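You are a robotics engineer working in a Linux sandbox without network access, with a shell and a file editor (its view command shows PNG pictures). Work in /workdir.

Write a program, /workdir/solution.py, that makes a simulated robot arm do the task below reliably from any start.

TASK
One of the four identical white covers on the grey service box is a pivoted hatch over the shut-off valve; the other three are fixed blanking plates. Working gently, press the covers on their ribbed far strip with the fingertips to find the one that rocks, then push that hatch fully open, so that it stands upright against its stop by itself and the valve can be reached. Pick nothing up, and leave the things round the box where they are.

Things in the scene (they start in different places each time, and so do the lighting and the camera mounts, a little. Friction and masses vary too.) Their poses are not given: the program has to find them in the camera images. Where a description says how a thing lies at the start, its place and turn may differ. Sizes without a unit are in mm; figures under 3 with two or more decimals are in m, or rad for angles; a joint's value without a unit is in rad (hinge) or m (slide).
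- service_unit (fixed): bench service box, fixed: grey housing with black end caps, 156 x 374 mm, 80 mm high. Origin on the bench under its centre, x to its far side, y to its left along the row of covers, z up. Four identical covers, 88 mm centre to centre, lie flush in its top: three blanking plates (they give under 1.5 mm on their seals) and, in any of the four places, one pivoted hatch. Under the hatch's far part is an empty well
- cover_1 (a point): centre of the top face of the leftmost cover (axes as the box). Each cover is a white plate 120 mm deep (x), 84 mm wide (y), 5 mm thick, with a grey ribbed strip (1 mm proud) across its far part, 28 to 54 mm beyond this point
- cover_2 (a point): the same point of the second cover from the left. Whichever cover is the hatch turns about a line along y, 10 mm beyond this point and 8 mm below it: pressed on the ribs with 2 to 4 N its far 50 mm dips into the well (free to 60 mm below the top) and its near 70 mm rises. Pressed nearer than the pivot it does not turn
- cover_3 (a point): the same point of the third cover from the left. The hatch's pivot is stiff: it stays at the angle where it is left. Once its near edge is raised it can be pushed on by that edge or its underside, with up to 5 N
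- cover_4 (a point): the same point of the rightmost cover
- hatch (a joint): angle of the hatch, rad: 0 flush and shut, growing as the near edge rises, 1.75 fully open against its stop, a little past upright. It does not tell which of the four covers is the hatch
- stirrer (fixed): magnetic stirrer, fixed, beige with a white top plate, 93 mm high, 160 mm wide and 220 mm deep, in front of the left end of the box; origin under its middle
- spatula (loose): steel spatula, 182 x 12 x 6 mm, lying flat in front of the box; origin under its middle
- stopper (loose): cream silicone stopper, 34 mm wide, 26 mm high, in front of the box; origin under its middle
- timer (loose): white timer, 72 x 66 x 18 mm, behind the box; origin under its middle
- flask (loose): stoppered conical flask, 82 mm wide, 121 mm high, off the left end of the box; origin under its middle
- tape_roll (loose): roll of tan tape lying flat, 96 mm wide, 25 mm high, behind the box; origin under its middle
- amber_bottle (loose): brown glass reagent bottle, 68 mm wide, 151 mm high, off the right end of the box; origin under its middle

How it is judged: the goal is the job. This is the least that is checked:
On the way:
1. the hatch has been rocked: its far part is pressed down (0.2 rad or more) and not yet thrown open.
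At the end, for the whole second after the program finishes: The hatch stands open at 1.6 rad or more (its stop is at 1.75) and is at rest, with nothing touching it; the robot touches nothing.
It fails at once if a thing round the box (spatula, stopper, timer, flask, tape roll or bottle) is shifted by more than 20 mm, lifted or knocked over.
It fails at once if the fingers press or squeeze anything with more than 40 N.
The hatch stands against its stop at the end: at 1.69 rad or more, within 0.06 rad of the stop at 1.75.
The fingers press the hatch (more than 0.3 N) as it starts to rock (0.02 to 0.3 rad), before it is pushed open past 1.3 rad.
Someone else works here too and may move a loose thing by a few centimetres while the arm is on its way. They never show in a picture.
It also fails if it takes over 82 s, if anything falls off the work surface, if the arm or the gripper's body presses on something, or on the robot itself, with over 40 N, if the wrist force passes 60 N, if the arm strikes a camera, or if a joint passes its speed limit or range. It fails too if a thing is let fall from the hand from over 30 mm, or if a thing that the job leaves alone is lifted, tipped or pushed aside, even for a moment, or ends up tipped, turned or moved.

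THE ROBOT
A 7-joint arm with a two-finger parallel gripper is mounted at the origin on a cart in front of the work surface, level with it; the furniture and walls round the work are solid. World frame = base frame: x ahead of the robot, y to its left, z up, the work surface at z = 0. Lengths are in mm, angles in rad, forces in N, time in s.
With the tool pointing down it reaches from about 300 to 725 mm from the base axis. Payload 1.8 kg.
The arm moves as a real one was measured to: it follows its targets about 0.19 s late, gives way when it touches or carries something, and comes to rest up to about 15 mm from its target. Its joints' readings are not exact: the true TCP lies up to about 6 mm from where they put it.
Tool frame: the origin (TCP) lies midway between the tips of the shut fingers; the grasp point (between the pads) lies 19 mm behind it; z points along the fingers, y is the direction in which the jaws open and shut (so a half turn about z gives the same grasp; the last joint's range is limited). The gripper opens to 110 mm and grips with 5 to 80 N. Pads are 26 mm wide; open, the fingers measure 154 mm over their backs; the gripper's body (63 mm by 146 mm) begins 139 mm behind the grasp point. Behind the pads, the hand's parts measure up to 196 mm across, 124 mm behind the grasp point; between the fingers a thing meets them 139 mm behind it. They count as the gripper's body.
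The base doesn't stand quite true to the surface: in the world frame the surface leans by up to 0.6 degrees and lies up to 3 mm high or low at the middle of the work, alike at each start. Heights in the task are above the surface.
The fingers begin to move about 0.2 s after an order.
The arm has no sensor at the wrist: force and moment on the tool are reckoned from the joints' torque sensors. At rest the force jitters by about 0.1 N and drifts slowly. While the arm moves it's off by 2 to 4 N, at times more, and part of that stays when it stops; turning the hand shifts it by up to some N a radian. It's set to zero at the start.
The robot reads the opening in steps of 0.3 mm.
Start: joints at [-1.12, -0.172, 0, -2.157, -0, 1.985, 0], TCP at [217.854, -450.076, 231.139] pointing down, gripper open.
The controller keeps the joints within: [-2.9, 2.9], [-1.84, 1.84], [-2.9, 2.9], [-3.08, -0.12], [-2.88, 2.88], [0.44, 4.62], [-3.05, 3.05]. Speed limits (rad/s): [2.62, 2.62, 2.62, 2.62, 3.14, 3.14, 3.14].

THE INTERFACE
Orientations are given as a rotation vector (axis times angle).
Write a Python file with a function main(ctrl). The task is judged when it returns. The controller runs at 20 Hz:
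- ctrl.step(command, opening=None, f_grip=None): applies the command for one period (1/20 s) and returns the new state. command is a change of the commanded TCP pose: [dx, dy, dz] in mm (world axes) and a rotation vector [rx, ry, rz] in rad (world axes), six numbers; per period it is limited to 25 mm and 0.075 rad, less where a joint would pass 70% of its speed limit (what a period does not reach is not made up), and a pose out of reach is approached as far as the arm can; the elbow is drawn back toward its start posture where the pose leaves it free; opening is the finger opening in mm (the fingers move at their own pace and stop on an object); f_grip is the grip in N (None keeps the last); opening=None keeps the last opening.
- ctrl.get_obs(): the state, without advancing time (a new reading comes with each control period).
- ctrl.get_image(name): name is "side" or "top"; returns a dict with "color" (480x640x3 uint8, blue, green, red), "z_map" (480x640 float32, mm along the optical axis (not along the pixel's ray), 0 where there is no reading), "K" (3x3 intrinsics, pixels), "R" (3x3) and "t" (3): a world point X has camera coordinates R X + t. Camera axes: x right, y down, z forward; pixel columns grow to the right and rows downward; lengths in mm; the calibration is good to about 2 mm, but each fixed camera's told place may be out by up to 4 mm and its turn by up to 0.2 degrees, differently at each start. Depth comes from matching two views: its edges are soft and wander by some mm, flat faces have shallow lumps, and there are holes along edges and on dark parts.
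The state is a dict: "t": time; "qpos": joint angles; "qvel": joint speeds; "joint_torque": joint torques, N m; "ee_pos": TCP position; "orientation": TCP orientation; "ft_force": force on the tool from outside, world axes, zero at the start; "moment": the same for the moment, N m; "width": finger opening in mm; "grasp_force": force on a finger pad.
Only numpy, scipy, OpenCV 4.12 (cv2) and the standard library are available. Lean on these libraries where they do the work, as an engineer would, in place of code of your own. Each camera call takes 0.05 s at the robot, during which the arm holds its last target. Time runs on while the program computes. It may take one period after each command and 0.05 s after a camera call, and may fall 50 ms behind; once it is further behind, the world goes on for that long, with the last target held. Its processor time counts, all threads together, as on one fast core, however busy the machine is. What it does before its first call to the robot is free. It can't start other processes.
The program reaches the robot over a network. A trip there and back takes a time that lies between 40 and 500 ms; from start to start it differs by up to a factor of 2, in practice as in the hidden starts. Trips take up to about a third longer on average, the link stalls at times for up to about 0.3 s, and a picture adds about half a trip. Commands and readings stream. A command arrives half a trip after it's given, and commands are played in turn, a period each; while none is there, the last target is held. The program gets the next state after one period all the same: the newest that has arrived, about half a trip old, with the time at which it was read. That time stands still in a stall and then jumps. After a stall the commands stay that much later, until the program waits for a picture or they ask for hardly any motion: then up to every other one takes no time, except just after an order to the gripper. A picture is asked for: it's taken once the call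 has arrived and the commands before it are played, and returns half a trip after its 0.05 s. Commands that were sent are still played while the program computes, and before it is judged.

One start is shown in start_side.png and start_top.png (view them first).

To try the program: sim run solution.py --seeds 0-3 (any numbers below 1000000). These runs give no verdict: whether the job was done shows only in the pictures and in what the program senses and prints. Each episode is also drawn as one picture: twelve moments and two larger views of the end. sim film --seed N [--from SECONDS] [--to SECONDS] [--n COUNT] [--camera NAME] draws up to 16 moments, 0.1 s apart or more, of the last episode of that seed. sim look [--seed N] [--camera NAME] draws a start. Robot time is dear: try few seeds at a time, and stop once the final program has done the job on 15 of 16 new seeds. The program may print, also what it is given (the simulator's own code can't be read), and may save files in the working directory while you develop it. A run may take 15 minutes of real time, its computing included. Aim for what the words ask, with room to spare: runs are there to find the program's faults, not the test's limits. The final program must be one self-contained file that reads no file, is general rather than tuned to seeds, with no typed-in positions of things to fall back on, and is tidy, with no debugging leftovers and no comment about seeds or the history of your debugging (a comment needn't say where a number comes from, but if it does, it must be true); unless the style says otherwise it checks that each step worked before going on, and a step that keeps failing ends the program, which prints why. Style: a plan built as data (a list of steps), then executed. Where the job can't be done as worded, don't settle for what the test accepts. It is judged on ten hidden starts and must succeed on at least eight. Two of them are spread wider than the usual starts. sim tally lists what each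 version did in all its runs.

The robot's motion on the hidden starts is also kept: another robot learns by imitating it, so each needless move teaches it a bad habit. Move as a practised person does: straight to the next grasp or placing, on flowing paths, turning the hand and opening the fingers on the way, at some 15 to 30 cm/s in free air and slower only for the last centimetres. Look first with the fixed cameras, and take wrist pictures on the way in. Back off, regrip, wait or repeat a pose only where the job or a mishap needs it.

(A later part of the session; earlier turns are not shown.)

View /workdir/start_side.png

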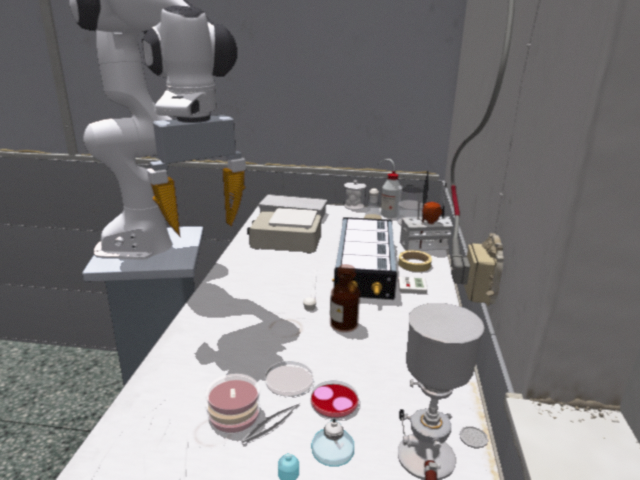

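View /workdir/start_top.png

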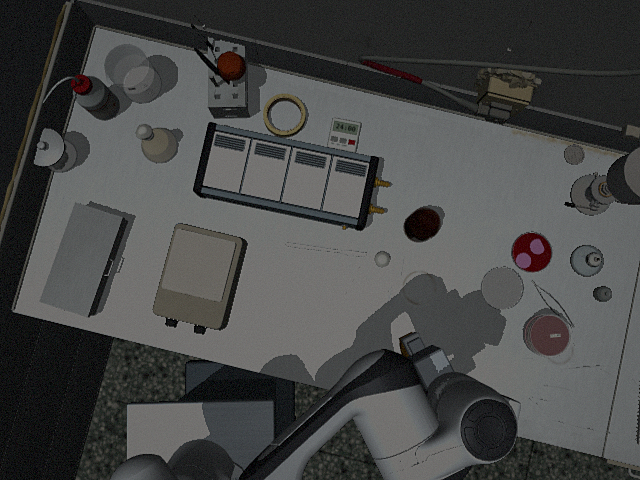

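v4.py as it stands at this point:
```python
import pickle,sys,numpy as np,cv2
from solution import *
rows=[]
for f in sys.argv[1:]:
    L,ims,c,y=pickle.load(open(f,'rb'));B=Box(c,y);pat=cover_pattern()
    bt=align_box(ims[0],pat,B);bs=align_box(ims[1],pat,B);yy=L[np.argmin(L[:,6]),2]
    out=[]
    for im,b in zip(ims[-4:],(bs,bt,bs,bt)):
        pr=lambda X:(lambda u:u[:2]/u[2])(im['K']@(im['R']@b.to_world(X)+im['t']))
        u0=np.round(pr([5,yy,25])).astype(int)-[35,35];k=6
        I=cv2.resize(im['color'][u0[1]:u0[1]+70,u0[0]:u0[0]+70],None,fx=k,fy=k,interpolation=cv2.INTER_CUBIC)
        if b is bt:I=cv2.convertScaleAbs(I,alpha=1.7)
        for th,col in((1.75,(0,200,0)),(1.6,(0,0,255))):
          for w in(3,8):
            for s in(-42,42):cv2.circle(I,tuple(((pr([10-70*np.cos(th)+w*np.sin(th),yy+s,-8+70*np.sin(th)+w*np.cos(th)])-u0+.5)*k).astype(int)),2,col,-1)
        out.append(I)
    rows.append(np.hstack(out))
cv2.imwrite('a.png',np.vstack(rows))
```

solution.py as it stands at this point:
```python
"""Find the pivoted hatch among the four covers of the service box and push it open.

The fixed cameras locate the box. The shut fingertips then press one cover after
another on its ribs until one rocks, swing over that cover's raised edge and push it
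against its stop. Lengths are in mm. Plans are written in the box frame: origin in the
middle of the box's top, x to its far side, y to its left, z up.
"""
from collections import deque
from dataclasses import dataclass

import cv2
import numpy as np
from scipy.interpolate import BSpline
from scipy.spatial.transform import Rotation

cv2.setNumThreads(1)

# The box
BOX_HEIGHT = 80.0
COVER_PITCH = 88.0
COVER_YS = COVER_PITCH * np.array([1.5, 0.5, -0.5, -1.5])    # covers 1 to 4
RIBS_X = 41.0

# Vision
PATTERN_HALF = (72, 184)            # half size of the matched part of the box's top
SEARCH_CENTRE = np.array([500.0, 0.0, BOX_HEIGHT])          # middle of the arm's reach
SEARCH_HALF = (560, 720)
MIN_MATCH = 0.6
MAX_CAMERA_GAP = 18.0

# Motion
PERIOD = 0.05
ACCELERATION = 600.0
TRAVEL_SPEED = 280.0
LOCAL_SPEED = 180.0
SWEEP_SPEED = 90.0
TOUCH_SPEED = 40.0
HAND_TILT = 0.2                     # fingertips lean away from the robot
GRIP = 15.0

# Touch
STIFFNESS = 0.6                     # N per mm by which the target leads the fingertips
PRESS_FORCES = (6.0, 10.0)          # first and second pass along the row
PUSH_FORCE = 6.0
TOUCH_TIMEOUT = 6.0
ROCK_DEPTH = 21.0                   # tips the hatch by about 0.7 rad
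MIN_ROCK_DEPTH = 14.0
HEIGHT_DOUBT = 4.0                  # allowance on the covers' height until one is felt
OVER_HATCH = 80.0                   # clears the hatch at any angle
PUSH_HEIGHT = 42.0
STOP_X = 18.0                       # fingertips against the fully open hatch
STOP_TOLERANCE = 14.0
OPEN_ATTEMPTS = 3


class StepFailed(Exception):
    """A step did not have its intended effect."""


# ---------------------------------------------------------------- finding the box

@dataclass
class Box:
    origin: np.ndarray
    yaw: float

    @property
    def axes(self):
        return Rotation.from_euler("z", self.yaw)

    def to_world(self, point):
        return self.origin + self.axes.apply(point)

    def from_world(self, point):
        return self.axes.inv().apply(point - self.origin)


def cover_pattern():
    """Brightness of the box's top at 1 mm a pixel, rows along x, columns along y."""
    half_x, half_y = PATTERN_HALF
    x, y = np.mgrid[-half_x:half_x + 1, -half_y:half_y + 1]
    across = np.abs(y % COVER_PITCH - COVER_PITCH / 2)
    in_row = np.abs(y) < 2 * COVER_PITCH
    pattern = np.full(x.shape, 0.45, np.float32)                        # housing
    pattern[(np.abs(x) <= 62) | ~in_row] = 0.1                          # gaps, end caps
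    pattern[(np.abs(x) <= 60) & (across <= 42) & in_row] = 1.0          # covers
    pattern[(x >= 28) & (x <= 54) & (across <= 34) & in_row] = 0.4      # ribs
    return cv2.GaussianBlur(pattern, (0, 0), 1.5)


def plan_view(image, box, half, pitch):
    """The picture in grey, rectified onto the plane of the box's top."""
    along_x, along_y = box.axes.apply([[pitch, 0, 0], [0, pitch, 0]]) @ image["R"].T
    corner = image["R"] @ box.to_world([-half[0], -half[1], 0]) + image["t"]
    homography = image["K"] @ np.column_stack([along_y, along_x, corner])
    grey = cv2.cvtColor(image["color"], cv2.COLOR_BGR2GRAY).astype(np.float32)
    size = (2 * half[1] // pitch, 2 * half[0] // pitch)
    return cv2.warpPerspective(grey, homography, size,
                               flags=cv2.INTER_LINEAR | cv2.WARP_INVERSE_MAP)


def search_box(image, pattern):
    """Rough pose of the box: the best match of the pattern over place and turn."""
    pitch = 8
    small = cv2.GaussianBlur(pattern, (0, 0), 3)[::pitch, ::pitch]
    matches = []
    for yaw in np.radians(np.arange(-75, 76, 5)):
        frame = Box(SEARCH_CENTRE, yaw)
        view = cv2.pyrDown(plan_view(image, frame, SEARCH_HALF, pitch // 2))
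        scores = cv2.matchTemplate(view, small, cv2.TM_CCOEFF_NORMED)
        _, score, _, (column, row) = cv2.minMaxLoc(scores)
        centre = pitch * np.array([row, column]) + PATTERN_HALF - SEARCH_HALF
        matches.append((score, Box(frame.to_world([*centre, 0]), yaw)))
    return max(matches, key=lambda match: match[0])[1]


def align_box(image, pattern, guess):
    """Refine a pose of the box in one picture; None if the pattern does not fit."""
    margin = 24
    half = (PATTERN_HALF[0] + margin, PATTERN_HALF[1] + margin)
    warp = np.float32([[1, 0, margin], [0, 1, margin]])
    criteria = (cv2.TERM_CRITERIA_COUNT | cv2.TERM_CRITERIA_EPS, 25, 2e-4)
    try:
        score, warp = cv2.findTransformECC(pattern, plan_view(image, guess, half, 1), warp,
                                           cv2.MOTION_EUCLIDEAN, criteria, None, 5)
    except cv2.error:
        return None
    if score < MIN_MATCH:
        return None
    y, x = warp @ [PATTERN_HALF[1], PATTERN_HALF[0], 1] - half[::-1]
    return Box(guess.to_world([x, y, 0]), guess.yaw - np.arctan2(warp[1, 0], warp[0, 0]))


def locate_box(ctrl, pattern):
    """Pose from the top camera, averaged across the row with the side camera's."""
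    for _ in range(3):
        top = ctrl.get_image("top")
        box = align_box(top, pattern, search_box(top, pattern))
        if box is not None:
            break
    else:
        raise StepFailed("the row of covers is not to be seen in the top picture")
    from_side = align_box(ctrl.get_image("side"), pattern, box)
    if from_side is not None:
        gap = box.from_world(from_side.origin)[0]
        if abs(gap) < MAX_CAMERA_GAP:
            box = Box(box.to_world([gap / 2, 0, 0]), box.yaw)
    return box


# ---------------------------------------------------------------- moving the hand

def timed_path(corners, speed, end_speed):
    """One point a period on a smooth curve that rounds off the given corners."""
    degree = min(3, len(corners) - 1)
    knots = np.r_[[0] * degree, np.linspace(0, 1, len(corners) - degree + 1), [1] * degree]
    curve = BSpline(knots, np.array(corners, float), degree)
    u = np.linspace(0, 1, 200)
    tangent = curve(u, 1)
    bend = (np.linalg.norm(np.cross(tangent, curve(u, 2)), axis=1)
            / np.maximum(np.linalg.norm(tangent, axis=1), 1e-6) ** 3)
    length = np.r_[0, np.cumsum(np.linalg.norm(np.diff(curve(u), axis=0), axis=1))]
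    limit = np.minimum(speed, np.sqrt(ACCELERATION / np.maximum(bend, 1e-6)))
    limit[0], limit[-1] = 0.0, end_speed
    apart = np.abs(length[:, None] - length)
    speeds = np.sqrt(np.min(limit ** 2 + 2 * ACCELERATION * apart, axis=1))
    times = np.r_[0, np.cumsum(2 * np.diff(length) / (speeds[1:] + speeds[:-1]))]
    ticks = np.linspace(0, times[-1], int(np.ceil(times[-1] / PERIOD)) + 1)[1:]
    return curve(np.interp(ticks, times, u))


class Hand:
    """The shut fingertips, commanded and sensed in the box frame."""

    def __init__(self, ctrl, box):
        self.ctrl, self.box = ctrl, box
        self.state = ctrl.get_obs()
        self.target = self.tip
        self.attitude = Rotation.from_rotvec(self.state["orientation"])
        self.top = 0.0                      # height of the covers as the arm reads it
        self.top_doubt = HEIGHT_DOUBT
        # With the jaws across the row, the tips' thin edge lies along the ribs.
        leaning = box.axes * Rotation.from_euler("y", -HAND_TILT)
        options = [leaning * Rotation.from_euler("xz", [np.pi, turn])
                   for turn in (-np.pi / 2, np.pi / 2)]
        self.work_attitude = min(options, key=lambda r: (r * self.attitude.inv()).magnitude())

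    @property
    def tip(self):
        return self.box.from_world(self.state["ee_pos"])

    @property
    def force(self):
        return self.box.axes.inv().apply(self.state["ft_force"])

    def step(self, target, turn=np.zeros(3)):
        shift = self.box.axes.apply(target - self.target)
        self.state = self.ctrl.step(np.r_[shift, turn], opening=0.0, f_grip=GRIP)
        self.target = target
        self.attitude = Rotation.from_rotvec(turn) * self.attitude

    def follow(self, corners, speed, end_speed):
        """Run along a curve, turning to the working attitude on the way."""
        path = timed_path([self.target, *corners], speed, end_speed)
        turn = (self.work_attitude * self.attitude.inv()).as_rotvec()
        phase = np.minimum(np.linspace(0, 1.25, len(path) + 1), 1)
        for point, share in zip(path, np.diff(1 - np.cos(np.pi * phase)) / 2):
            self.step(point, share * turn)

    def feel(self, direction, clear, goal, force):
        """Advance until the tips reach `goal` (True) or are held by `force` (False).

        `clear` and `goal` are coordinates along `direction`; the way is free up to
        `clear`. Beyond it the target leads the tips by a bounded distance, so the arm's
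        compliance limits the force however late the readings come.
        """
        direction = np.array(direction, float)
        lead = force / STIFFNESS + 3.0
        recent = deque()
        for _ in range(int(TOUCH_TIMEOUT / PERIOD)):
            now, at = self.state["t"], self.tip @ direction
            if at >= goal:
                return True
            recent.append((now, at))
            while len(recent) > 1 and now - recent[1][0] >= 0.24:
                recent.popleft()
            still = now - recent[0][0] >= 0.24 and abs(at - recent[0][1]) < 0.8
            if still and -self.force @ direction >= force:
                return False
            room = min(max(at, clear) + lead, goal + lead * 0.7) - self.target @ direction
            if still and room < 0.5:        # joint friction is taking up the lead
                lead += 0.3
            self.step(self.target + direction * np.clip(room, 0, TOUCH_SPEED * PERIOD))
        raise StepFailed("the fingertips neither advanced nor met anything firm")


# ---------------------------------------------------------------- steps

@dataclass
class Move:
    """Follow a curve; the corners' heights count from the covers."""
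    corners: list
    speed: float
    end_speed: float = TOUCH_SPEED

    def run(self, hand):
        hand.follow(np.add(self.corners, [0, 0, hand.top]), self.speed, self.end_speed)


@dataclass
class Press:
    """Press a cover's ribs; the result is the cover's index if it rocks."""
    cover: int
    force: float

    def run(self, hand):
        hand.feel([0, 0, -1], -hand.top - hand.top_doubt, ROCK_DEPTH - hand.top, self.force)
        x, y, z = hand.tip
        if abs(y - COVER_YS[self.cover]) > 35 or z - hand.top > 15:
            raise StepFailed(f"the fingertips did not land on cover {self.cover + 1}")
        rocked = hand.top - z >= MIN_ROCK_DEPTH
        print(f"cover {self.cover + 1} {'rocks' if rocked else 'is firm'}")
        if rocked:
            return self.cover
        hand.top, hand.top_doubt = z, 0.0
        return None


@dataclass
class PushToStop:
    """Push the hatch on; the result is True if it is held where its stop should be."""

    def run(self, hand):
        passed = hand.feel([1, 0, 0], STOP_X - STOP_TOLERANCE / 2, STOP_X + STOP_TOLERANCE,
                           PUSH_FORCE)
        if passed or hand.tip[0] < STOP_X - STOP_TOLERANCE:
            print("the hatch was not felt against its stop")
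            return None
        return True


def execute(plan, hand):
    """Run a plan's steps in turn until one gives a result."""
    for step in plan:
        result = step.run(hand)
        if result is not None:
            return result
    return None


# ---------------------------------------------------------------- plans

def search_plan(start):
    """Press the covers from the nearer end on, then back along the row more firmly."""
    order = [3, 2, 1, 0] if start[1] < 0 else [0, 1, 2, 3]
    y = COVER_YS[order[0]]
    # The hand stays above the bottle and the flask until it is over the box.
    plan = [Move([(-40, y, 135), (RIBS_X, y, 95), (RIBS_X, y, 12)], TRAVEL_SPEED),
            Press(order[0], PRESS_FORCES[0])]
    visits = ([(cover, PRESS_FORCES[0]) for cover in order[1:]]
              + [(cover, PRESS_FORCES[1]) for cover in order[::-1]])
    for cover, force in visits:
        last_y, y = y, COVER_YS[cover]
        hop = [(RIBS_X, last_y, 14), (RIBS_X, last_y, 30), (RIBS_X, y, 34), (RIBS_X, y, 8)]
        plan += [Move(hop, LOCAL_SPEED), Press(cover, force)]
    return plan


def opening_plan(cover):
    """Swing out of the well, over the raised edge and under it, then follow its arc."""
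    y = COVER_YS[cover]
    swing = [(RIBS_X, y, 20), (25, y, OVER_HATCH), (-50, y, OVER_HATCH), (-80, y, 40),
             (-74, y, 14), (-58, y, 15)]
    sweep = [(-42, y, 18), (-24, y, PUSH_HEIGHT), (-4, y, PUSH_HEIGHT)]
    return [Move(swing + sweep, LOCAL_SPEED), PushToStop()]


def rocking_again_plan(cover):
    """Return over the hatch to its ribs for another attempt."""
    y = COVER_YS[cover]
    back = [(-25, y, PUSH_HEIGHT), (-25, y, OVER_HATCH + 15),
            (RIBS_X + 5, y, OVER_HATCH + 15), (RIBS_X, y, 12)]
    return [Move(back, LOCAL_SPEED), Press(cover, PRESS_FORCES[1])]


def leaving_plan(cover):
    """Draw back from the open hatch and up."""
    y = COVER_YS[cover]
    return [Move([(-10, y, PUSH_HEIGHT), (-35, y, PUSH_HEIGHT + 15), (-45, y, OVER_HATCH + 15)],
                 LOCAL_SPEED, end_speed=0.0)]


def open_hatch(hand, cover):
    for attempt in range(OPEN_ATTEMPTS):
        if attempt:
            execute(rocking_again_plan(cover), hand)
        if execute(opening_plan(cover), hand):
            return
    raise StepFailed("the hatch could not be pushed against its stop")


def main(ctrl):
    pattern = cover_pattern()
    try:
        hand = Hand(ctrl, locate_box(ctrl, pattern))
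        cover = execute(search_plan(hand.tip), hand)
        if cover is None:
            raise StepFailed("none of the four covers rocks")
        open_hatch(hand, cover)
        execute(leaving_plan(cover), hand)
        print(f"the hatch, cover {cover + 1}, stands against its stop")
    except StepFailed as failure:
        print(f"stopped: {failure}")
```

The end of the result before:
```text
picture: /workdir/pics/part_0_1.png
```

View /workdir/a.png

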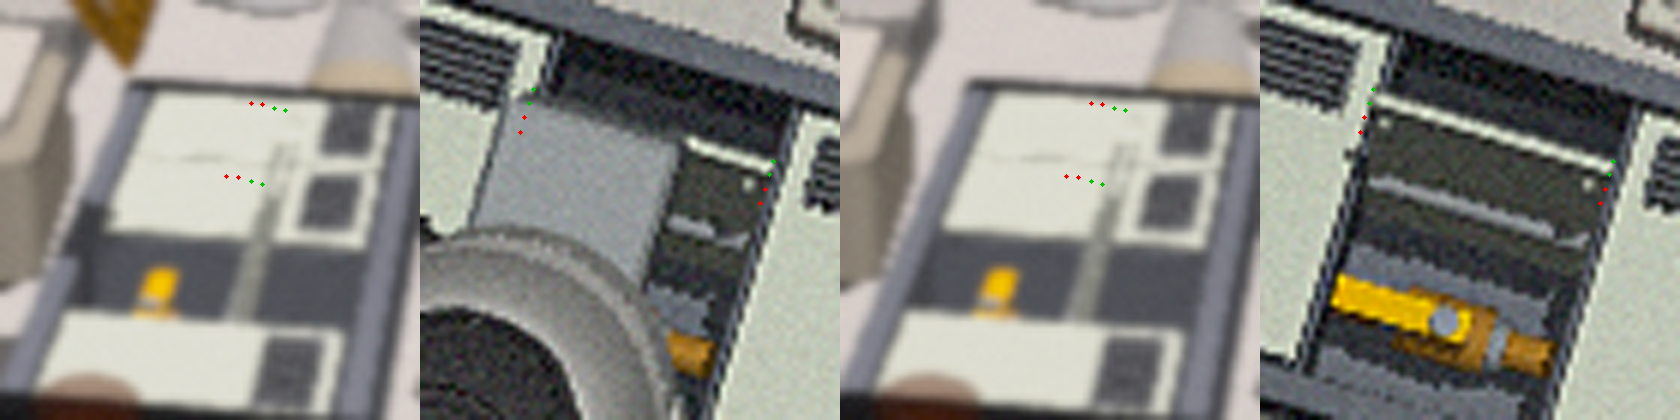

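```bash
cd /workdir; python3 - <<'E'
s=open('solution.py').read()
def rep(a,b):
    global s
    assert s.count(a)==1,a
    s=s.replace(a,b)
rep('''against its stop. Lengths are in mm. Plans are written in the box frame: origin in the
middle of the box's top, x to its far side, y to its left, z up.
''','''against its stop; a last picture confirms the angle. Lengths are in mm. Plans are written
in the box frame: origin in the middle of the box's top, x to its far side, y to its left,
z up.
''')
rep('''RIBS_X = 41.0
''','''RIBS_X = 41.0
PIVOT_X = 10.0
EDGE_REACH = 70.0                   # from the pivot to the near edge, along the plate
EDGE_OFFSET = 5.5                   # and square to it, to the middle of its thickness
EDGE_HEIGHT = 61.0                  # of that edge above the covers, about upright
OPEN_ANGLE = 1.71
''')
rep("SWEEP_SPEED = 90.0\n","")
a=s.index("# Touch\n");b=s.index("class StepFailed")
s=s[:a]+'''# Touch
STIFFNESS = np.array([0.35, 0.35, 0.6])     # N per mm by which the target leads the tips
PRESS_FORCES = (5.5, 10.0)          # first and second pass along the row
ROCK_FORCE = 9.0
PUSH_FORCES = (5.0, 8.0, 10.0)      # one for each attempt at opening
STILL_TIME = 0.24
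TOUCH_TIMEOUT = 7.0
HEIGHT_DOUBT = 4.0                  # allowance on the covers' height until one is felt
GIVE_DEPTH = 4.0                    # more than a blanking plate gives
ROCK_DEPTH = 21.0                   # tips the hatch by about 0.7 rad
MIN_ROCK_DEPTH = 14.0
OVER_HATCH = 80.0                   # clears the hatch at any angle
PUSH_HEIGHT = 38.0
STOP_X = 20.0                       # fingertips against the fully open hatch
STOP_TOLERANCE = 15.0


'''+s[b:]
rep('''    """Pose from the top camera, averaged across the row with the side camera's."""''',
'''    """The box's best pose, averaged across the row over both cameras, and its pose as
    the top camera alone sees it."""''')
rep('''            box = Box(box.to_world([gap / 2, 0, 0]), box.yaw)
    return box
''','''            return Box(box.to_world([gap / 2, 0, 0]), box.yaw), box
    return box, box


def upright_angle(image, box, cover):
    """Angle of a hatch near upright, from its bright top edge over the dark well.

    None if no such edge is to be seen.
    """
    half, flank = 40, 7
    above_pivot = Box(box.to_world([PIVOT_X, COVER_YS[cover], EDGE_HEIGHT]), box.yaw)
    profile = np.median(plan_view(image, above_pivot, (half, 34), 1), axis=1)
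    line, before, beyond = profile[flank:-flank], profile[:-2 * flank], profile[2 * flank:]
    ridge = line - np.maximum(before, beyond)
    white = np.median(plan_view(image, box, (20, 170), 2), axis=0).max()
    if ridge.max() < 0.3 * white:
        return None
    weights = np.maximum(ridge - ridge.max() / 2, 0)
    weights[np.abs(np.arange(len(ridge)) - ridge.argmax()) > flank] = 0
    x = np.average(np.arange(flank - half, half - flank), weights=weights)
    return np.pi / 2 + np.arcsin((x - EDGE_OFFSET) / EDGE_REACH)
''')
rep('''    def __init__(self, ctrl, box):
        self.ctrl, self.box = ctrl, box
''','''    def __init__(self, ctrl, box, box_from_top):
        self.ctrl, self.box, self.box_from_top = ctrl, box, box_from_top
''')
rep('''        self.top_doubt = HEIGHT_DOUBT
''','''        self.top_doubt = HEIGHT_DOUBT
        self.force_bias = np.zeros(3)       # what the arm reads in free air
''')
rep('''        for point, share in zip(path, np.diff(1 - np.cos(np.pi * phase)) / 2):
            self.step(point, share * turn)
''','''        forces = deque(maxlen=12)
        for point, share in zip(path, np.diff(1 - np.cos(np.pi * phase)) / 2):
            self.step(point, share * turn)
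            forces.append(self.force)
        self.force_bias = np.median(forces, axis=0)
''')
rep("lead = force / STIFFNESS + 3.0","lead = force / (STIFFNESS @ np.abs(direction)) + 3.0")
rep("recent[1][0] >= 0.24","recent[1][0] >= STILL_TIME")
rep("recent[0][0] >= 0.24","recent[0][0] >= STILL_TIME")
rep("-self.force @ direction >= force","(self.force_bias - self.force) @ direction >= force")
rep('''room = min(max(at, clear) + lead, goal + lead * 0.7) - self.target @ direction''','''room = max(at, clear) + lead - self.target @ direction''')
rep("lead += 0.3","lead += 0.5")
a=s.index("@dataclass\nclass Press")
s=s[:a]+'''@dataclass
class Press:
    """Press a cover's ribs and follow them down; the result is the cover if it rocks."""
    cover: int
    force: float

    def run(self, hand):
        down, surface, doubt = [0, 0, -1], -hand.top, hand.top_doubt
        if hand.feel(down, surface - doubt, surface + doubt + GIVE_DEPTH, self.force):
            hand.feel(down, surface, surface + ROCK_DEPTH - 3, max(self.force, ROCK_FORCE))
        _, y, z = hand.tip
        if abs(y - COVER_YS[self.cover]) > 35 or z - hand.top > 15:
            raise StepFailed(f"the fingertips did not land on cover {self.cover + 1}")
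        if hand.top - z >= MIN_ROCK_DEPTH:
            print(f"cover {self.cover + 1} rocks")
            return self.cover
        print(f"cover {self.cover + 1} is firm")
        hand.top, hand.top_doubt = z, 0.0
        return None


@dataclass
class Push:
    """Push the hatch on until it is firm, and note whether that is at its stop."""
    force: float
    at_stop: bool = False

    def run(self, hand):
        passed = hand.feel([1, 0, 0], STOP_X - 5, STOP_X + STOP_TOLERANCE, self.force)
        self.at_stop = not passed and hand.tip[0] > STOP_X - STOP_TOLERANCE


@dataclass
class Inspect:
    """Judge the hatch from above, or by how the push ended if its edge is not seen."""
    cover: int
    push: Push

    def run(self, hand):
        angle = upright_angle(hand.ctrl.get_image("top"), hand.box_from_top, self.cover)
        if angle is None:
            print(f"no upright edge in sight; stop felt: {self.push.at_stop}")
            return Hatch.OPEN if self.push.at_stop else Hatch.LOW
        print(f"the hatch stands at {angle:.2f} rad; stop felt: {self.push.at_stop}")
        return Hatch.OPEN if angle >= OPEN_ANGLE else Hatch.SHORT_OF_STOP


def execute(plan, hand):
    """Run a plan's steps in turn until one gives a result."""
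    for step in plan:
        result = step.run(hand)
        if result is not None:
            return result
    return None


# ---------------------------------------------------------------- plans

def search_plan(start):
    """Press the covers from the nearer end on, then back along the row more firmly."""
    order = [3, 2, 1, 0] if start[1] < 0 else [0, 1, 2, 3]
    y = COVER_YS[order[0]]
    # The hand stays above the bottle and the flask until it is over the box. It aims a
    # little long, because joint friction leaves it short when it reaches outward.
    x = RIBS_X + 5
    plan = [Move([(-40, y, 135), (x, y, 95), (x, y, 12)], TRAVEL_SPEED),
            Press(order[0], PRESS_FORCES[0])]
    visits = ([(cover, PRESS_FORCES[0]) for cover in order[1:]]
              + [(cover, PRESS_FORCES[1]) for cover in order[::-1]])
    for cover, force in visits:
        last_y, y = y, COVER_YS[cover]
        hop = [(RIBS_X, last_y, 14), (RIBS_X, last_y, 30), (RIBS_X, y, 34), (RIBS_X, y, 8)]
        plan += [Move(hop, LOCAL_SPEED), Press(cover, force)]
    return plan


def rocking_plan(cover):
    """Return over the hatch to its ribs and press them again."""
    y = COVER_YS[cover]
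    return [Move([(RIBS_X + 10, y, OVER_HATCH + 30), (RIBS_X, y, 12)], LOCAL_SPEED),
            Press(cover, PRESS_FORCES[1])]


def opening_plan(cover, hatch, force):
    """Get in front of the raised edge, follow its arc to the stop, draw back and look."""
    y = COVER_YS[cover]
    if hatch is Hatch.ROCKED:
        way_in = [(RIBS_X, y, 20), (25, y, OVER_HATCH), (-50, y, OVER_HATCH), (-80, y, 40),
                  (-74, y, 14), (-58, y, 15), (-42, y, 18), (-24, y, PUSH_HEIGHT)]
    else:
        way_in = [(-60, y, PUSH_HEIGHT)]
    way_out = [(-15, y, PUSH_HEIGHT), (-60, y, PUSH_HEIGHT + 25), (-115, y, OVER_HATCH + 25)]
    push = Push(force)
    return [Move([*way_in, (0, y, PUSH_HEIGHT)], LOCAL_SPEED), push,
            Move(way_out, TRAVEL_SPEED, end_speed=0.0), Inspect(cover, push)]


def open_hatch(hand, cover):
    hatch = Hatch.ROCKED
    for force in PUSH_FORCES:
        if hatch is Hatch.LOW:
            if execute(rocking_plan(cover), hand) is None:
                raise StepFailed(f"cover {cover + 1} does not rock a second time")
            hatch = Hatch.ROCKED
        hatch = execute(opening_plan(cover, hatch, force), hand)
        if hatch is Hatch.OPEN:
            return
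    raise StepFailed("the hatch could not be pushed against its stop")


def main(ctrl):
    pattern = cover_pattern()
    try:
        hand = Hand(ctrl, *locate_box(ctrl, pattern))
        cover = execute(search_plan(hand.tip), hand)
        if cover is None:
            raise StepFailed("none of the four covers rocks")
        open_hatch(hand, cover)
        print(f"done: the hatch, cover {cover + 1}, is open")
    except StepFailed as failure:
        print(f"stopped: {failure}")
'''
rep('''    """A step did not have its intended effect."""
''','''    """A step did not have its intended effect."""


class Hatch(Enum):
    """What is known of the hatch's position."""
    LOW = auto()
    ROCKED = auto()
    SHORT_OF_STOP = auto()
    OPEN = auto()
''')
rep("from dataclasses import dataclass\n","from dataclasses import dataclass\nfrom enum import Enum, auto\n")
open('solution.py','w').write(s)
w=open('wrap.txt').read()
a=w.index("    for i in range(6)");b=w.index("    k=int")
w=w[:a]+"    p.ims.append(p.ims[-1]);p.get_image('side');p.get_image('top')\n"+w[b:]
w=w.replace("'F',self.force.round(1))","'F',(self.force-self.force_bias).round(1),'bias',self.force_bias.round(1))")
open('wrap.txt','w').write(w)
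E
sed -i 's/zip(ims\[-4:\],(bs,bt,bs,bt))/zip(ims[-3:],(bt,bs,bt))/' v4.py
python3 - <<'E'
import pickle
from solution import *
L,ims,c,y=pickle.load(open('/workdir/data/r_252012.pkl','rb'));bt=align_box(ims[0],cover_pattern(),Box(c,y))
print([[upright_angle(ims[i],bt,k) for k in range(4)] for i in(0,3,5)])
L,ims,c,y,top,side=pickle.load(open('/workdir/data/e1_252012.pkl','rb'));print(upright_angle(ims[-1][2],bt,2))
E
cat solution.py wrap.txt > dbg.py; sim run dbg.py --seeds 2-5
```

```text
[[None, None, None, None], [None, None, None, None], [None, None, None, None]]
1.3826563708516
seed 2: ran (17.24 s, 0.1 s of it while the program computed)
  peaks (forces smoothed over 0.04 s; joint_speed as a share of its limit): {'wrist_N': 9.53, 'joint_speed': 0.42}
  printed:
      feel False t 2.5-3.4 tip [  38.2 -128.3    0.2] tgt [  46.  -132.   -11.9] F [-1.1  0.5  5.6] bias [-0.9 -1.5  0.9]
    cover 4 is firm
      feel False t 4.5-5.3 tip [ 37.9 -41.3   0.5] tgt [ 41.  -44.  -11.9] F [-3.6  0.6  7. ] bias [ 0.1 -2.4  0.7]
    cover 3 is firm
      feel False t 6.5-7.3 tip [36.2 46.4  1. ] tgt [ 41.   44.  -11.7] F [-4.  -0.   7.3] bias [-0.4 -2.6  0.2]
    cover 2 is firm
      feel True t 8.4-9.7 tip [ 34.3 133.1  -3.2] tgt [ 41.  132.  -15.1] F [-0.2  0.   4.2] bias [-0.4 -2.5  0.3]
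      feel True t 9.7-10.5 tip [ 38.5 132.2 -18.1] tgt [ 41. 132. -35.] F [ 0.9 -0.5  1.1] bias [-0.4 -2.5  0.3]
    cover 1 rocks
      feel False t 12.8-14.0 tip [ 21.4 132.6  39.9] tgt [ 39. 132.  39.] F [-5.5  2.2  1.3] bias [-0.9 -2.3 -0.3]
    the hatch stands at 1.74 rad; stop felt: True
    done: the hatch, cover 1, is open
    end 15.1 [ 580. -274.   80.] -27.0
    239313
seed 3: ran (14.67 s, 0.05 s of it while the program computed)
  peaks (forces smoothed over 0.04 s; joint_speed as a share of its limit): {'wrist_N': 10.76, 'joint_speed': 0.4}
  printed:
      feel False t 2.5-3.4 tip [  38.1 -129.5    0.5] tgt [  46.  -132.   -11.6] F [-2.3 -0.2  7.3] bias [ 0.8 -1.3 -1.6]
    cover 4 is firm
      feel False t 4.5-5.3 tip [ 37.9 -42.1   0.8] tgt [ 41.  -44.  -11.7] F [-3.3  1.2  6.4] bias [ 0.5 -2.3 -0.9]
    cover 3 is firm
      feel True t 6.4-7.3 tip [35.  45.  -3.2] tgt [ 41.   44.  -15.3] F [-1.6 -0.4  2.7] bias [ 1.4 -2.  -1. ]
      feel True t 7.4-8.2 tip [ 39.1  44.4 -18.2] tgt [ 41.   44.  -35.1] F [ 0.2 -0.1  1.4] bias [ 1.4 -2.  -1. ]
    cover 2 rocks
      feel False t 10.5-11.6 tip [18.7 43.7 39.7] tgt [36.1 44.  38.8] F [-6.   1.1  1.6] bias [-0.1 -1.8 -2.3]
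    the hatch stands at 1.75 rad; stop felt: True
    done: the hatch, cover 2, is open
    end 12.6583 [ 593. -186.   80.] -24.0
    246076
seed 4: ran (23.75 s, 0.05 s of it while the program computed)
  peaks (forces smoothed over 0.04 s; joint_speed as a share of its limit): {'wrist_N': 14.37, 'joint_speed': 0.46}
  printed:
      feel False t 2.6-3.5 tip [ 3.870e+01 -1.281e+02  1.000e-01] tgt [  46. -132.  -12.] F [-2.2  0.8  7.2] bias [-1.6  4.6 -0. ]
    cover 4 is firm
      feel False t 4.7-5.7 tip [ 38.1 -41.3   0.4] tgt [ 41.  -44.  -12.1] F [-3.9  2.2  8.3] bias [-1.3  3.1 -0.8]
    cover 3 is firm
      feel True t 6.8-8.2 tip [39.4 46.3 -3.7] tgt [ 41.   44.  -16.5] F [-0.6  4.1  1.1] bias [-1.2  2.7  0.1]
      feel True t 8.3-9.3 tip [ 42.8  45.3 -17.7] tgt [ 41.   44.  -34.8] F [0.4 1.  2.4] bias [-1.2  2.7  0.1]
    cover 2 rocks
      feel False t 11.7-13.1 tip [23.6 43.6 39.2] tgt [41.  44.  38.4] F [-5.   0.3  2.7] bias [-2.8  4.3 -0.5]
    the hatch stands at 1.38 rad; stop felt: True
      feel False t 15.5-16.7 tip [24.  44.7 40.4] tgt [49.9 44.  38.4] F [-8.1  2.1  3.5] bias [-1.8  3.9 -0.1]
    the hatch stands at 1.38 rad; stop felt: True
      feel False t 19.2-20.6 tip [23.9 45.  40.5] tgt [55.5 44.  38.4] F [-10.7   2.9   5. ] bias [-1.6  3.9 -0.4]
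    the hatch stands at 1.38 rad; stop felt: True
    stopped: the hatch could not be pushed against its stop
    end 21.7583 [ 537. -285.   80.] -30.0
    247881
seed 5: ran (11.63 s, 0.07 s of it while the program computed)
  peaks (forces smoothed over 0.04 s; joint_speed as a share of its limit): {'wrist_N': 7.76, 'joint_speed': 0.3}
  printed:
      feel True t 2.6-4.3 tip [  41.5 -128.7   -8.5] tgt [  46.  -132.   -20.1] F [-0.5 -0.2  2. ] bias [ 1.9 -0.3  1. ]
      feel True t 4.4-5.0 tip [  43.1 -130.7  -18.1] tgt [  46.  -132.   -34.4] F [-0.  -0.   1.8] bias [ 1.9 -0.3  1. ]
    cover 4 rocks
      feel False t 7.2-8.5 tip [  22.6 -129.4   39.7] tgt [  40.3 -132.    38. ] F [-5.4  1.1  3.6] bias [ 1.2 -0.7 -1.1]
    the hatch stands at 1.75 rad; stop felt: True
    done: the hatch, cover 4, is open
    end 9.5917 [ 617. -241.   80.] -12.0
    247429
seed 2 drawn, picture: /workdir/pics/film_12_2.png
seed 3 drawn, picture: /workdir/pics/film_12_3.png
seed 4 drawn, picture: /workdir/pics/film_12_4.png
seed 5 drawn, picture: /workdir/pics/film_12_5.png
4 run
```

```bash
cd /workdir; python3 v4.py data/r_247881.pkl data/r_239313.pkl data/r_246076.pkl data/r_247429.pkl; cat > v5.py <<'E'
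import pickle,sys
from solution import *
np.set_printoptions(linewidth=250)
for f in sys.argv[1:]:
    L,ims,c,y=pickle.load(open(f,'rb'));bt=align_box(ims[0],cover_pattern(),Box(c,y));yy=COVER_YS[np.argmin(abs(COVER_YS-L[np.argmin(L[:,6]),2]))]
    p=np.median(plan_view(ims[-1],Box(bt.to_world([10,yy,61]),bt.yaw),(40,34),1),axis=1)
    print(f,yy,np.median(plan_view(ims[-1], bt, (20, 170), 2), axis=0).max(),p[::2].astype(int))
E
python3 v5.py data/r_*
```

View /workdir/a.png

```text
data/r_239313.pkl 132.0 136.88818 [ 35  36  34  36  35  35  36  36  36  38  41  51  59  56  89 100  71  60  63  64  64  64  64  64  63  64  62  62 112 126  69  34  34  37  31  21  18  21  24  23]
data/r_246076.pkl 44.0 132.3125 [ 45  56  69  71  69  69  69  69  70  69  43  45  51  44  38  70  87  64  48  49  51  50  51  51  52  51  49  46  87 113  80  68  68  68  69  72  53  23  19  18]
data/r_247429.pkl -132.0 114.98828 [ 73  73  72  71  73  68  39  45  49  48  38  27  45  93  98  62  47  48  50  49  50  50  50  49  51  50  48  47  97 111  79  69  38  11   9  10  11  12   8  20]
data/r_247881.pkl 44.0 111.17627 [ 57  53  72  78  79  81  85  85  86  87  63  47  42  39  35  68 100  82  50  46  48  49  49  49  48  49  47  43  88 112  88  72  73  77  88  91  61  23  14  15]
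data/r_252012.pkl -44.0 120.19092 [ 55  59  61  64  55  32  28  28  29  29  37  38  37  33  44  75  81  46  34  37  37  37  37  37  37  37  35  34  87 116  67  30  26  28  30  26  18  15  16  16]
```

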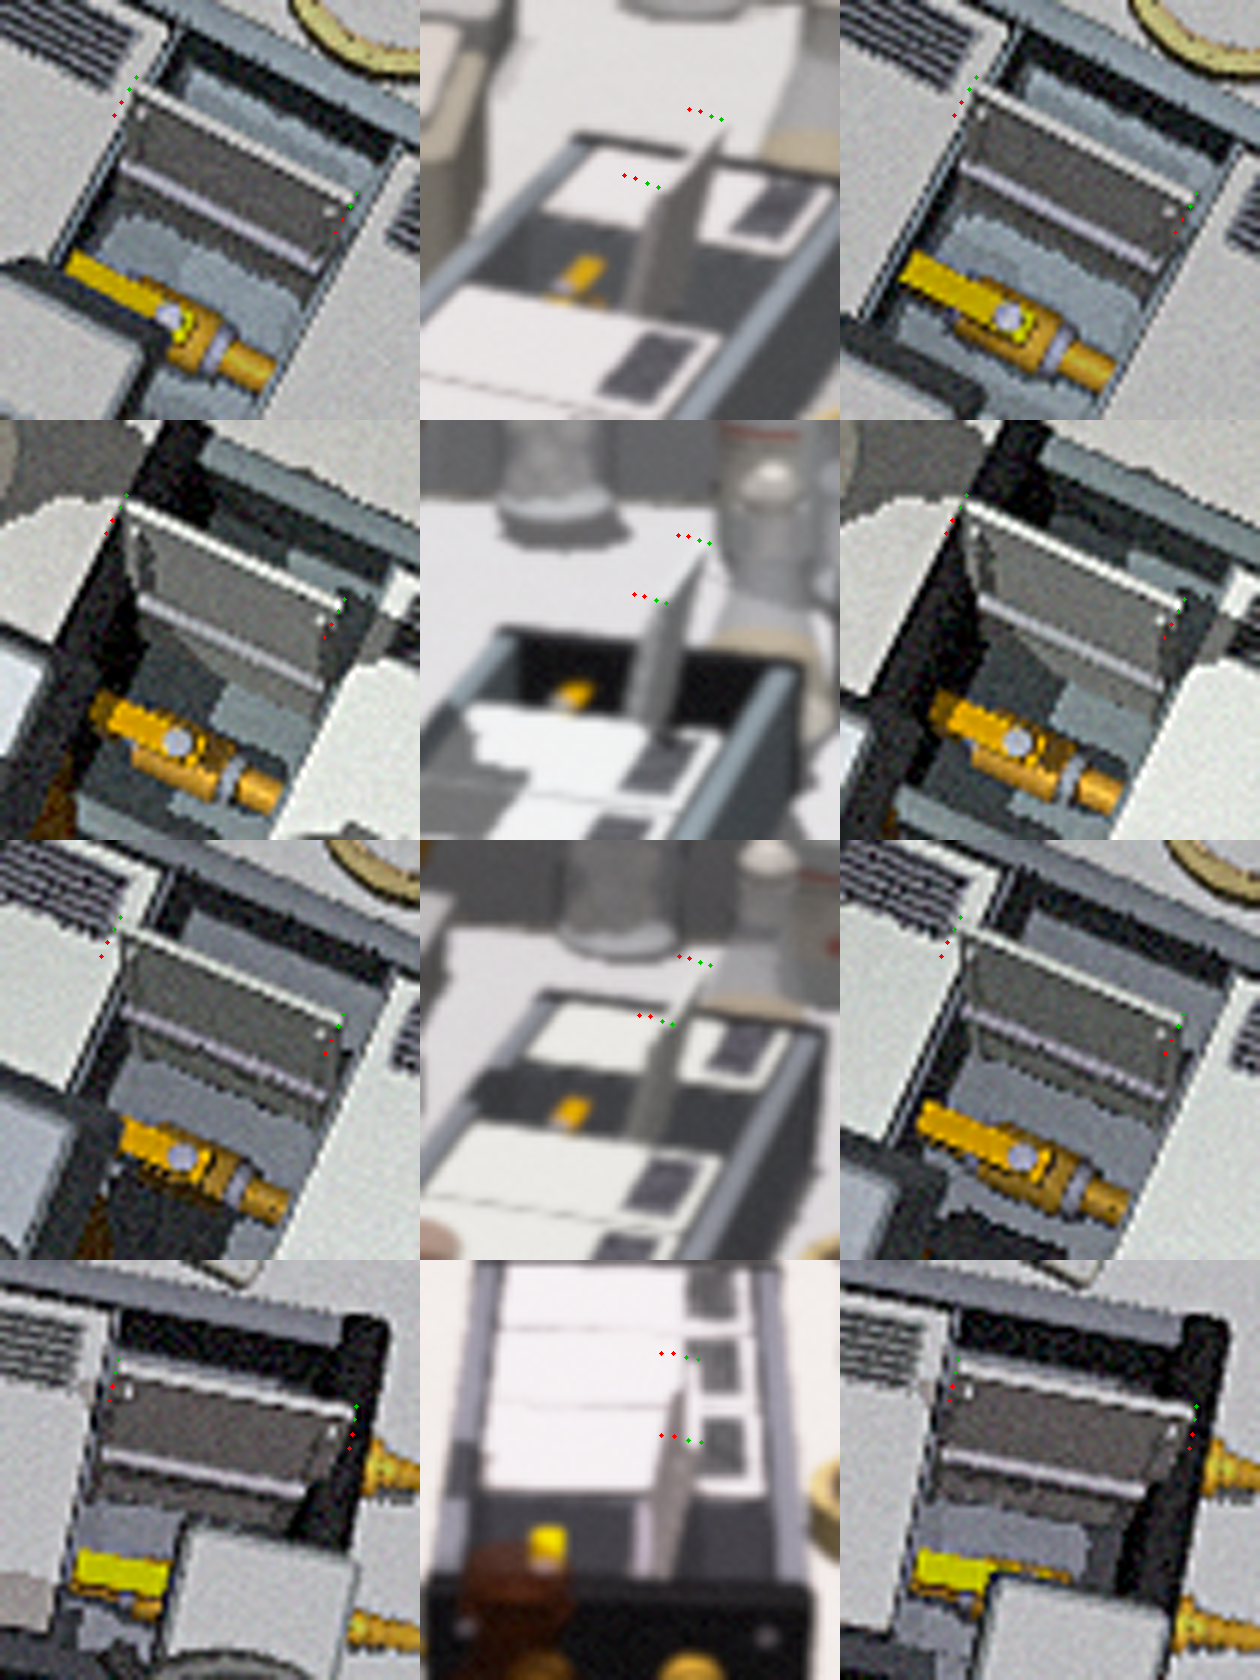

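```bash
cd /workdir; python3 - <<'E'
s=open('solution.py').read()
a=s.index("def upright_angle");b=s.index("# ---------------------------------------------------------------- moving")
s=s[:a]+'''def upright_angle(image, box, cover):
    """Angle of a hatch near upright, from where its shaded underside meets its lit edge.

    None if no such edge is seen between about 1.5 and 1.8 rad.
    """
    half = 40
    above_pivot = Box(box.to_world([PIVOT_X, COVER_YS[cover], EDGE_HEIGHT]), box.yaw)
    profile = np.median(plan_view(image, above_pivot, (half, 34), 1), axis=1)
    white = np.median(plan_view(image, box, (20, 170), 2), axis=0).max()
    peak = half + np.argmax(profile[half:half + 23])
    underside, edge, beyond = profile[[peak - 8, peak, peak + 6]]
    if edge - underside < 0.2 * white or edge - beyond < 0.1 * white:
        return None
    rise = np.maximum.accumulate(profile[peak - 8:peak + 1])
    x = np.interp((underside + edge) / 2, rise, np.arange(peak - 8, peak + 1)) - half
    return np.pi / 2 + np.arcsin((x - EDGE_OFFSET) / EDGE_REACH)


'''+s[b:]
s=s.replace("EDGE_OFFSET = 5.5                   # and square to it, to the middle of its thickness","EDGE_OFFSET = 3.0                   # from the pivot to the plate's underside")
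s=s.replace("# of that edge above the covers, about upright","# of the near edge above the covers, about upright")
open('solution.py','w').write(s)
E
cat > t.py <<'E'
import pickle,glob
from solution import *
pat=cover_pattern()
for f in sorted(glob.glob('data/r_*')):
    L,ims,c,y=pickle.load(open(f,'rb'));bt=align_box(ims[0],pat,Box(c,y));k=np.argmin(abs(COVER_YS-L[np.argmin(L[:,6]),2]))
    print(f,[int(i['K'][0,0]) for i in ims],[[None if a is None else round(float(a),3) for a in [upright_angle(i,bt,j) for j in range(4)]] for i in (ims[0],ims[-1])],L[:,6].min().round(1),L[:,14].max().round(1))
    g=search_box(ims[0],pat);print('   ',bt.from_world(g.origin).round(1),np.degrees(g.yaw-bt.yaw).round(1),align_box(ims[0],pat,g) is not None)
E
python3 t.py
```

```text
data/r_239313.pkl [621, 500, 621, 621, 500, 621] [[None, None, None, None], [1.75, None, None, None]] -22.4 4.8
    [ 1.1 -1.7  0. ] 2.4 True
data/r_246076.pkl [621, 500, 621, 621, 500, 621] [[None, None, None, None], [None, 1.755, None, None]] -25.1 4.8
    [-1.5  1.6  0. ] -0.5 True
data/r_247429.pkl [621, 500, 621, 621, 500, 621] [[None, None, None, None], [None, None, None, 1.75]] -24.8 4.1
    [2.3 1.3 0. ] 2.5 True
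data/r_247881.pkl [621, 621, 621, 500, 621, 621, 621, 621, 500, 621] [[None, None, None, None], [None, 1.754, None, None]] -23.8 7.2
    [-395.5  827.1    0. ] 54.8 False
data/r_252012.pkl [621, 621, 500, 500, 621, 500, 621] [[None, None, None, None], [None, None, 1.753, None]] -22.0 4.8
    [-390.8  748.1    0. ] 57.7 False
```

```bash
cd /workdir; python3 - <<'E'
s=open('solution.py').read()
a='''        _, score, _, (column, row) = cv2.minMaxLoc(scores)
'''
b='''        # The score means nothing on blank ground, such as that outside the picture.
        spread = cv2.matchTemplate(view, small, cv2.TM_CCOEFF) / np.maximum(scores, 1e-3)
        _, score, _, (column, row) = cv2.minMaxLoc(scores, np.uint8(spread > 100))
'''
c='''        # The score means nothing on the blank ground outside the picture.
        rows, columns = scores.shape
        seen = view[small.shape[0] // 2:, small.shape[1] // 2:][:rows, :columns] > 1
        _, score, _, (column, row) = cv2.minMaxLoc(scores, seen.astype(np.uint8))
'''
assert a in s
open('solution.py','w').write(s.replace(a,c))
E
cat > t2.py <<'E'
import pickle,glob,time
from solution import *
pat=cover_pattern();ims=[]
for f in glob.glob('data/c_*'):
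    d=pickle.load(open(f,'rb'));ims+=[d['top'],d['top2']]
for f in glob.glob('data/r_*'):
    I=pickle.load(open(f,'rb'))[1]
    for i in I:
        if i['K'][0,0]<600:break
        ims.append(i)
rng=np.random.default_rng(0);bad=0;E=[];t=time.time()
for im in ims:
    b0=align_box(im,pat,search_box(im,pat));assert b0
    for k in range(8):
        a=rng.uniform(-.5,.9);d=np.r_[rng.uniform(-120,120,2),0];Q=Rotation.from_euler('z',a).as_matrix()
        j=dict(im);j['R']=im['R']@Q.T;j['t']=im['t']+im['R']@b0.origin-j['R']@(b0.origin+d)
        j['color']=np.clip(im['color']*rng.uniform(.4,2.2)+rng.normal(0,3,im['color'].shape),0,255).astype(np.uint8)
        b=align_box(j,pat,search_box(j,pat))
        if b is None:bad+=1
        else:E.append(np.r_[abs(b.origin-b0.origin-d)[:2],abs(np.degrees(b.yaw-b0.yaw-a))])
print(len(E),bad,np.max(E,0),(time.time()-t)/len(ims)/9)
E
python3 t2.py; cat solution.py wrap.txt > dbg.py; sim run dbg.py --seeds 4,6-10 || sim run dbg.py --seeds 6-10
```

```text
160 0 [0.05055064 0.05577235 0.02093743] 0.18638168573379515
seed 4: ran (15.97 s, 0.11 s of it while the program computed)
  peaks (forces smoothed over 0.04 s; joint_speed as a share of its limit): {'wrist_N': 10.07, 'joint_speed': 0.46}
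  printed:
      feel False t 2.3-3.2 tip [ 3.870e+01 -1.281e+02  1.000e-01] tgt [  46. -132.  -12.] F [-4.5  1.   7.1] bias [-1.3  4.4 -0.1]
    cover 4 is firm
      feel False t 4.3-5.3 tip [ 38.1 -40.2   0.4] tgt [ 41.  -44.  -12.1] F [-3.4  1.9  7.2] bias [-1.9  3.7 -0.4]
    cover 3 is firm
      feel True t 6.4-7.9 tip [39.5 46.3 -3.8] tgt [ 41.   44.  -16.6] F [0.2 2.6 2.2] bias [-1.6  3.5 -0.3]
      feel True t 8.0-9.1 tip [ 42.9  45.2 -18.2] tgt [ 41.   44.  -35.2] F [ 2.  -0.1  2. ] bias [-1.6  3.5 -0.3]
    cover 2 rocks
      feel False t 11.4-12.8 tip [23.6 43.6 39.2] tgt [41.3 44.  38.4] F [-5.   1.7  2.5] bias [-2.5  4.2 -0.5]
    the hatch stands at 1.75 rad; stop felt: True
    done: the hatch, cover 2, is open
    end 13.9333 [ 537. -285.   80.] -30.0
    247881
seed 6: ran (16.39 s, 0.21 s of it while the program computed)
  peaks (forces smoothed over 0.04 s; joint_speed as a share of its limit): {'wrist_N': 9.39, 'joint_speed': 0.53}
  printed:
      feel False t 2.1-3.0 tip [  39.1 -127.7   -0. ] tgt [  46.  -132.   -12.2] F [-0.9  0.5  6.6] bias [ 2.8 -1.   0.7]
    cover 4 is firm
      feel False t 4.2-5.0 tip [ 38.2 -40.8   0.1] tgt [ 41.  -44.  -12.2] F [-4.4 -0.4  8. ] bias [ 3.7 -2.6  0.3]
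    cover 3 is firm
      feel False t 6.2-7.0 tip [37.9 46.4  0.5] tgt [ 41.  44. -12.] F [-3.5  1.1  7.2] bias [ 3.4 -2.6  0.7]
    cover 2 is firm
      feel True t 8.1-9.1 tip [ 34.4 133.   -3.8] tgt [ 41.  132.  -15.5] F [-1.6  1.5  3.3] bias [ 3.9 -2.3  1.5]
      feel True t 9.1-9.8 tip [ 38.5 132.9 -18.4] tgt [ 41.  132.  -35.2] F [1.2 0.2 1.9] bias [ 3.9 -2.3  1.5]
    cover 1 rocks
      feel False t 12.1-13.2 tip [ 20.2 133.5  39.2] tgt [ 37.8 132.   38.5] F [-6.   2.5  2.5] bias [ 2.8 -2.1  0.5]
    the hatch stands at 1.75 rad; stop felt: True
    done: the hatch, cover 1, is open
    end 14.35 [ 483. -330.   80.] -35.0
    273233
seed 7: ran (16.05 s, 0.12 s of it while the program computed)
  peaks (forces smoothed over 0.04 s; joint_speed as a share of its limit): {'wrist_N': 10.62, 'joint_speed': 0.32}
  printed:
      feel False t 2.8-3.8 tip [  38.6 -127.9    0.3] tgt [  46.  -132.   -12.3] F [-3.4  0.   6. ] bias [ 0.1 -1.   1.3]
    cover 4 is firm
      feel False t 4.9-5.8 tip [ 38.3 -42.9   0.6] tgt [ 41.  -44.  -11.9] F [-4.1  2.   6.8] bias [ 0.2 -2.1  1.5]
    cover 3 is firm
      feel True t 6.9-8.0 tip [39.5 46.6 -3.5] tgt [ 41.   44.  -15.3] F [-0.2  1.3  3.5] bias [ 0.3 -2.3  1.2]
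      feel True t 8.1-8.9 tip [ 42.5  45.5 -17.8] tgt [ 41.   44.  -34.7] F [1.1 0.1 0.9] bias [ 0.3 -2.3  1.2]
    cover 2 rocks
      feel False t 11.2-12.7 tip [22.2 41.6 39.7] tgt [40.4 44.  38.6] F [-5.6  0.5  2.8] bias [-0.6 -1.5  0.7]
    the hatch stands at 1.75 rad; stop felt: True
    done: the hatch, cover 2, is open
    end 13.8417 [ 606. -213.   80.] -15.0
    269988
seed 8: ran (15.73 s)
  peaks (forces smoothed over 0.04 s; joint_speed as a share of its limit): {'wrist_N': 9.82, 'joint_speed': 0.41}
  printed:
      feel False t 2.2-3.4 tip [  40.8 -128.8    0.3] tgt [  46. -132.  -12.] F [-2.8  0.5  6.3] bias [-3.9  4.2 -0.8]
    cover 4 is firm
      feel False t 4.6-5.6 tip [ 38.1 -41.4   0.5] tgt [ 41.  -44.  -11.8] F [-2.3  0.   8.1] bias [-4.9  4.  -1.3]
    cover 3 is firm
      feel True t 6.7-7.9 tip [38.8 46.6 -3.5] tgt [ 41.   44.  -15.6] F [-0.7  1.1  4.6] bias [-4.5  3.1 -1.6]
      feel True t 7.9-9.0 tip [ 41.9  45.5 -17.8] tgt [ 41.   44.  -35.5] F [1.  2.3 3.6] bias [-4.5  3.1 -1.6]
    cover 2 rocks
      feel False t 11.3-12.6 tip [19.4 42.7 39.4] tgt [37.1 44.  38.5] F [-5.1 -0.7  3.6] bias [-5.1  4.5 -1.3]
    the hatch stands at 1.76 rad; stop felt: True
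    done: the hatch, cover 2, is open
    end 13.725 [ 571. -254.   80.] -25.0
    249706
seed 9: ran (16.62 s)
  peaks (forces smoothed over 0.04 s; joint_speed as a share of its limit): {'wrist_N': 7.88, 'joint_speed': 0.57}
  printed:
      feel False t 1.9-2.8 tip [ 3.820e+01 -1.281e+02 -1.000e-01] tgt [  46.  -132.   -12.3] F [-4.8 -0.6  5.6] bias [-0.2 -3.  -1. ]
    cover 4 is firm
      feel False t 3.9-4.7 tip [ 37.3 -40.3   0.1] tgt [ 41.  -44.  -12.3] F [-5.   0.6  7.6] bias [ 0.  -4.7 -1. ]
    cover 3 is firm
      feel False t 5.8-7.0 tip [31.4 46.4  0.4] tgt [ 41.   44.  -14.6] F [-2.8  0.2  5.6] bias [ 0.1 -4.8 -1.1]
    cover 2 is firm
      feel True t 8.2-9.4 tip [ 33.6 133.3  -3.9] tgt [ 41.  132.  -15.8] F [-1.9  1.6  4.2] bias [-0.  -4.8 -1.5]
      feel True t 9.4-10.2 tip [ 38.2 132.6 -18.8] tgt [ 41.  132.  -35.6] F [0.3 0.6 3.7] bias [-0.  -4.8 -1.5]
    cover 1 rocks
      feel False t 12.5-13.6 tip [ 21.4 131.8  39.5] tgt [ 38.8 132.   38.4] F [-6.5 -1.1  2.2] bias [-0.6 -4.7 -2.1]
    the hatch stands at 1.75 rad; stop felt: True
    done: the hatch, cover 1, is open
    end 14.7167 [ 495. -396.   80.] -46.0
    242698
seed 10: ran (14.74 s)
  peaks (forces smoothed over 0.04 s; joint_speed as a share of its limit): {'wrist_N': 9.03, 'joint_speed': 0.4}
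  printed:
      feel False t 2.3-3.2 tip [  38.2 -128.     0.2] tgt [  46.  -132.   -11.9] F [-1.9  0.8  6.4] bias [-0.5  1.9  0.6]
    cover 4 is firm
      feel False t 4.3-5.1 tip [ 37.9 -41.2   0.4] tgt [ 41.  -44.  -11.9] F [-4.9  0.4  6.3] bias [ 0.6  0.9 -0.2]
    cover 3 is firm
      feel True t 6.2-7.3 tip [39.1 46.7 -3.6] tgt [ 41.   44.  -15.4] F [-0.5  0.6  4.3] bias [-0.1  0.9 -0.4]
      feel True t 7.4-8.1 tip [ 42.5  45.7 -18. ] tgt [ 41.  44. -35.] F [0.1 0.8 2.9] bias [-0.1  0.9 -0.4]
    cover 2 rocks
      feel False t 10.4-11.7 tip [23.5 42.7 39.4] tgt [40.9 44.  38.4] F [-5.3 -0.2  3.3] bias [-1.4  1.3 -0.6]
    the hatch stands at 1.75 rad; stop felt: True
    done: the hatch, cover 2, is open
    end 12.8 [ 588. -284.   80.] -27.0
    261435
seed 4 drawn, picture: /workdir/pics/film_18_4.png
seed 6 drawn, picture: /workdir/pics/film_18_6.png
seed 7 drawn, picture: /workdir/pics/film_18_7.png
seed 8 drawn, picture: /workdir/pics/film_18_8.png
seed 9 drawn, picture: /workdir/pics/film_18_9.png
seed 10 drawn, picture: /workdir/pics/film_18_10.png
6 run
```

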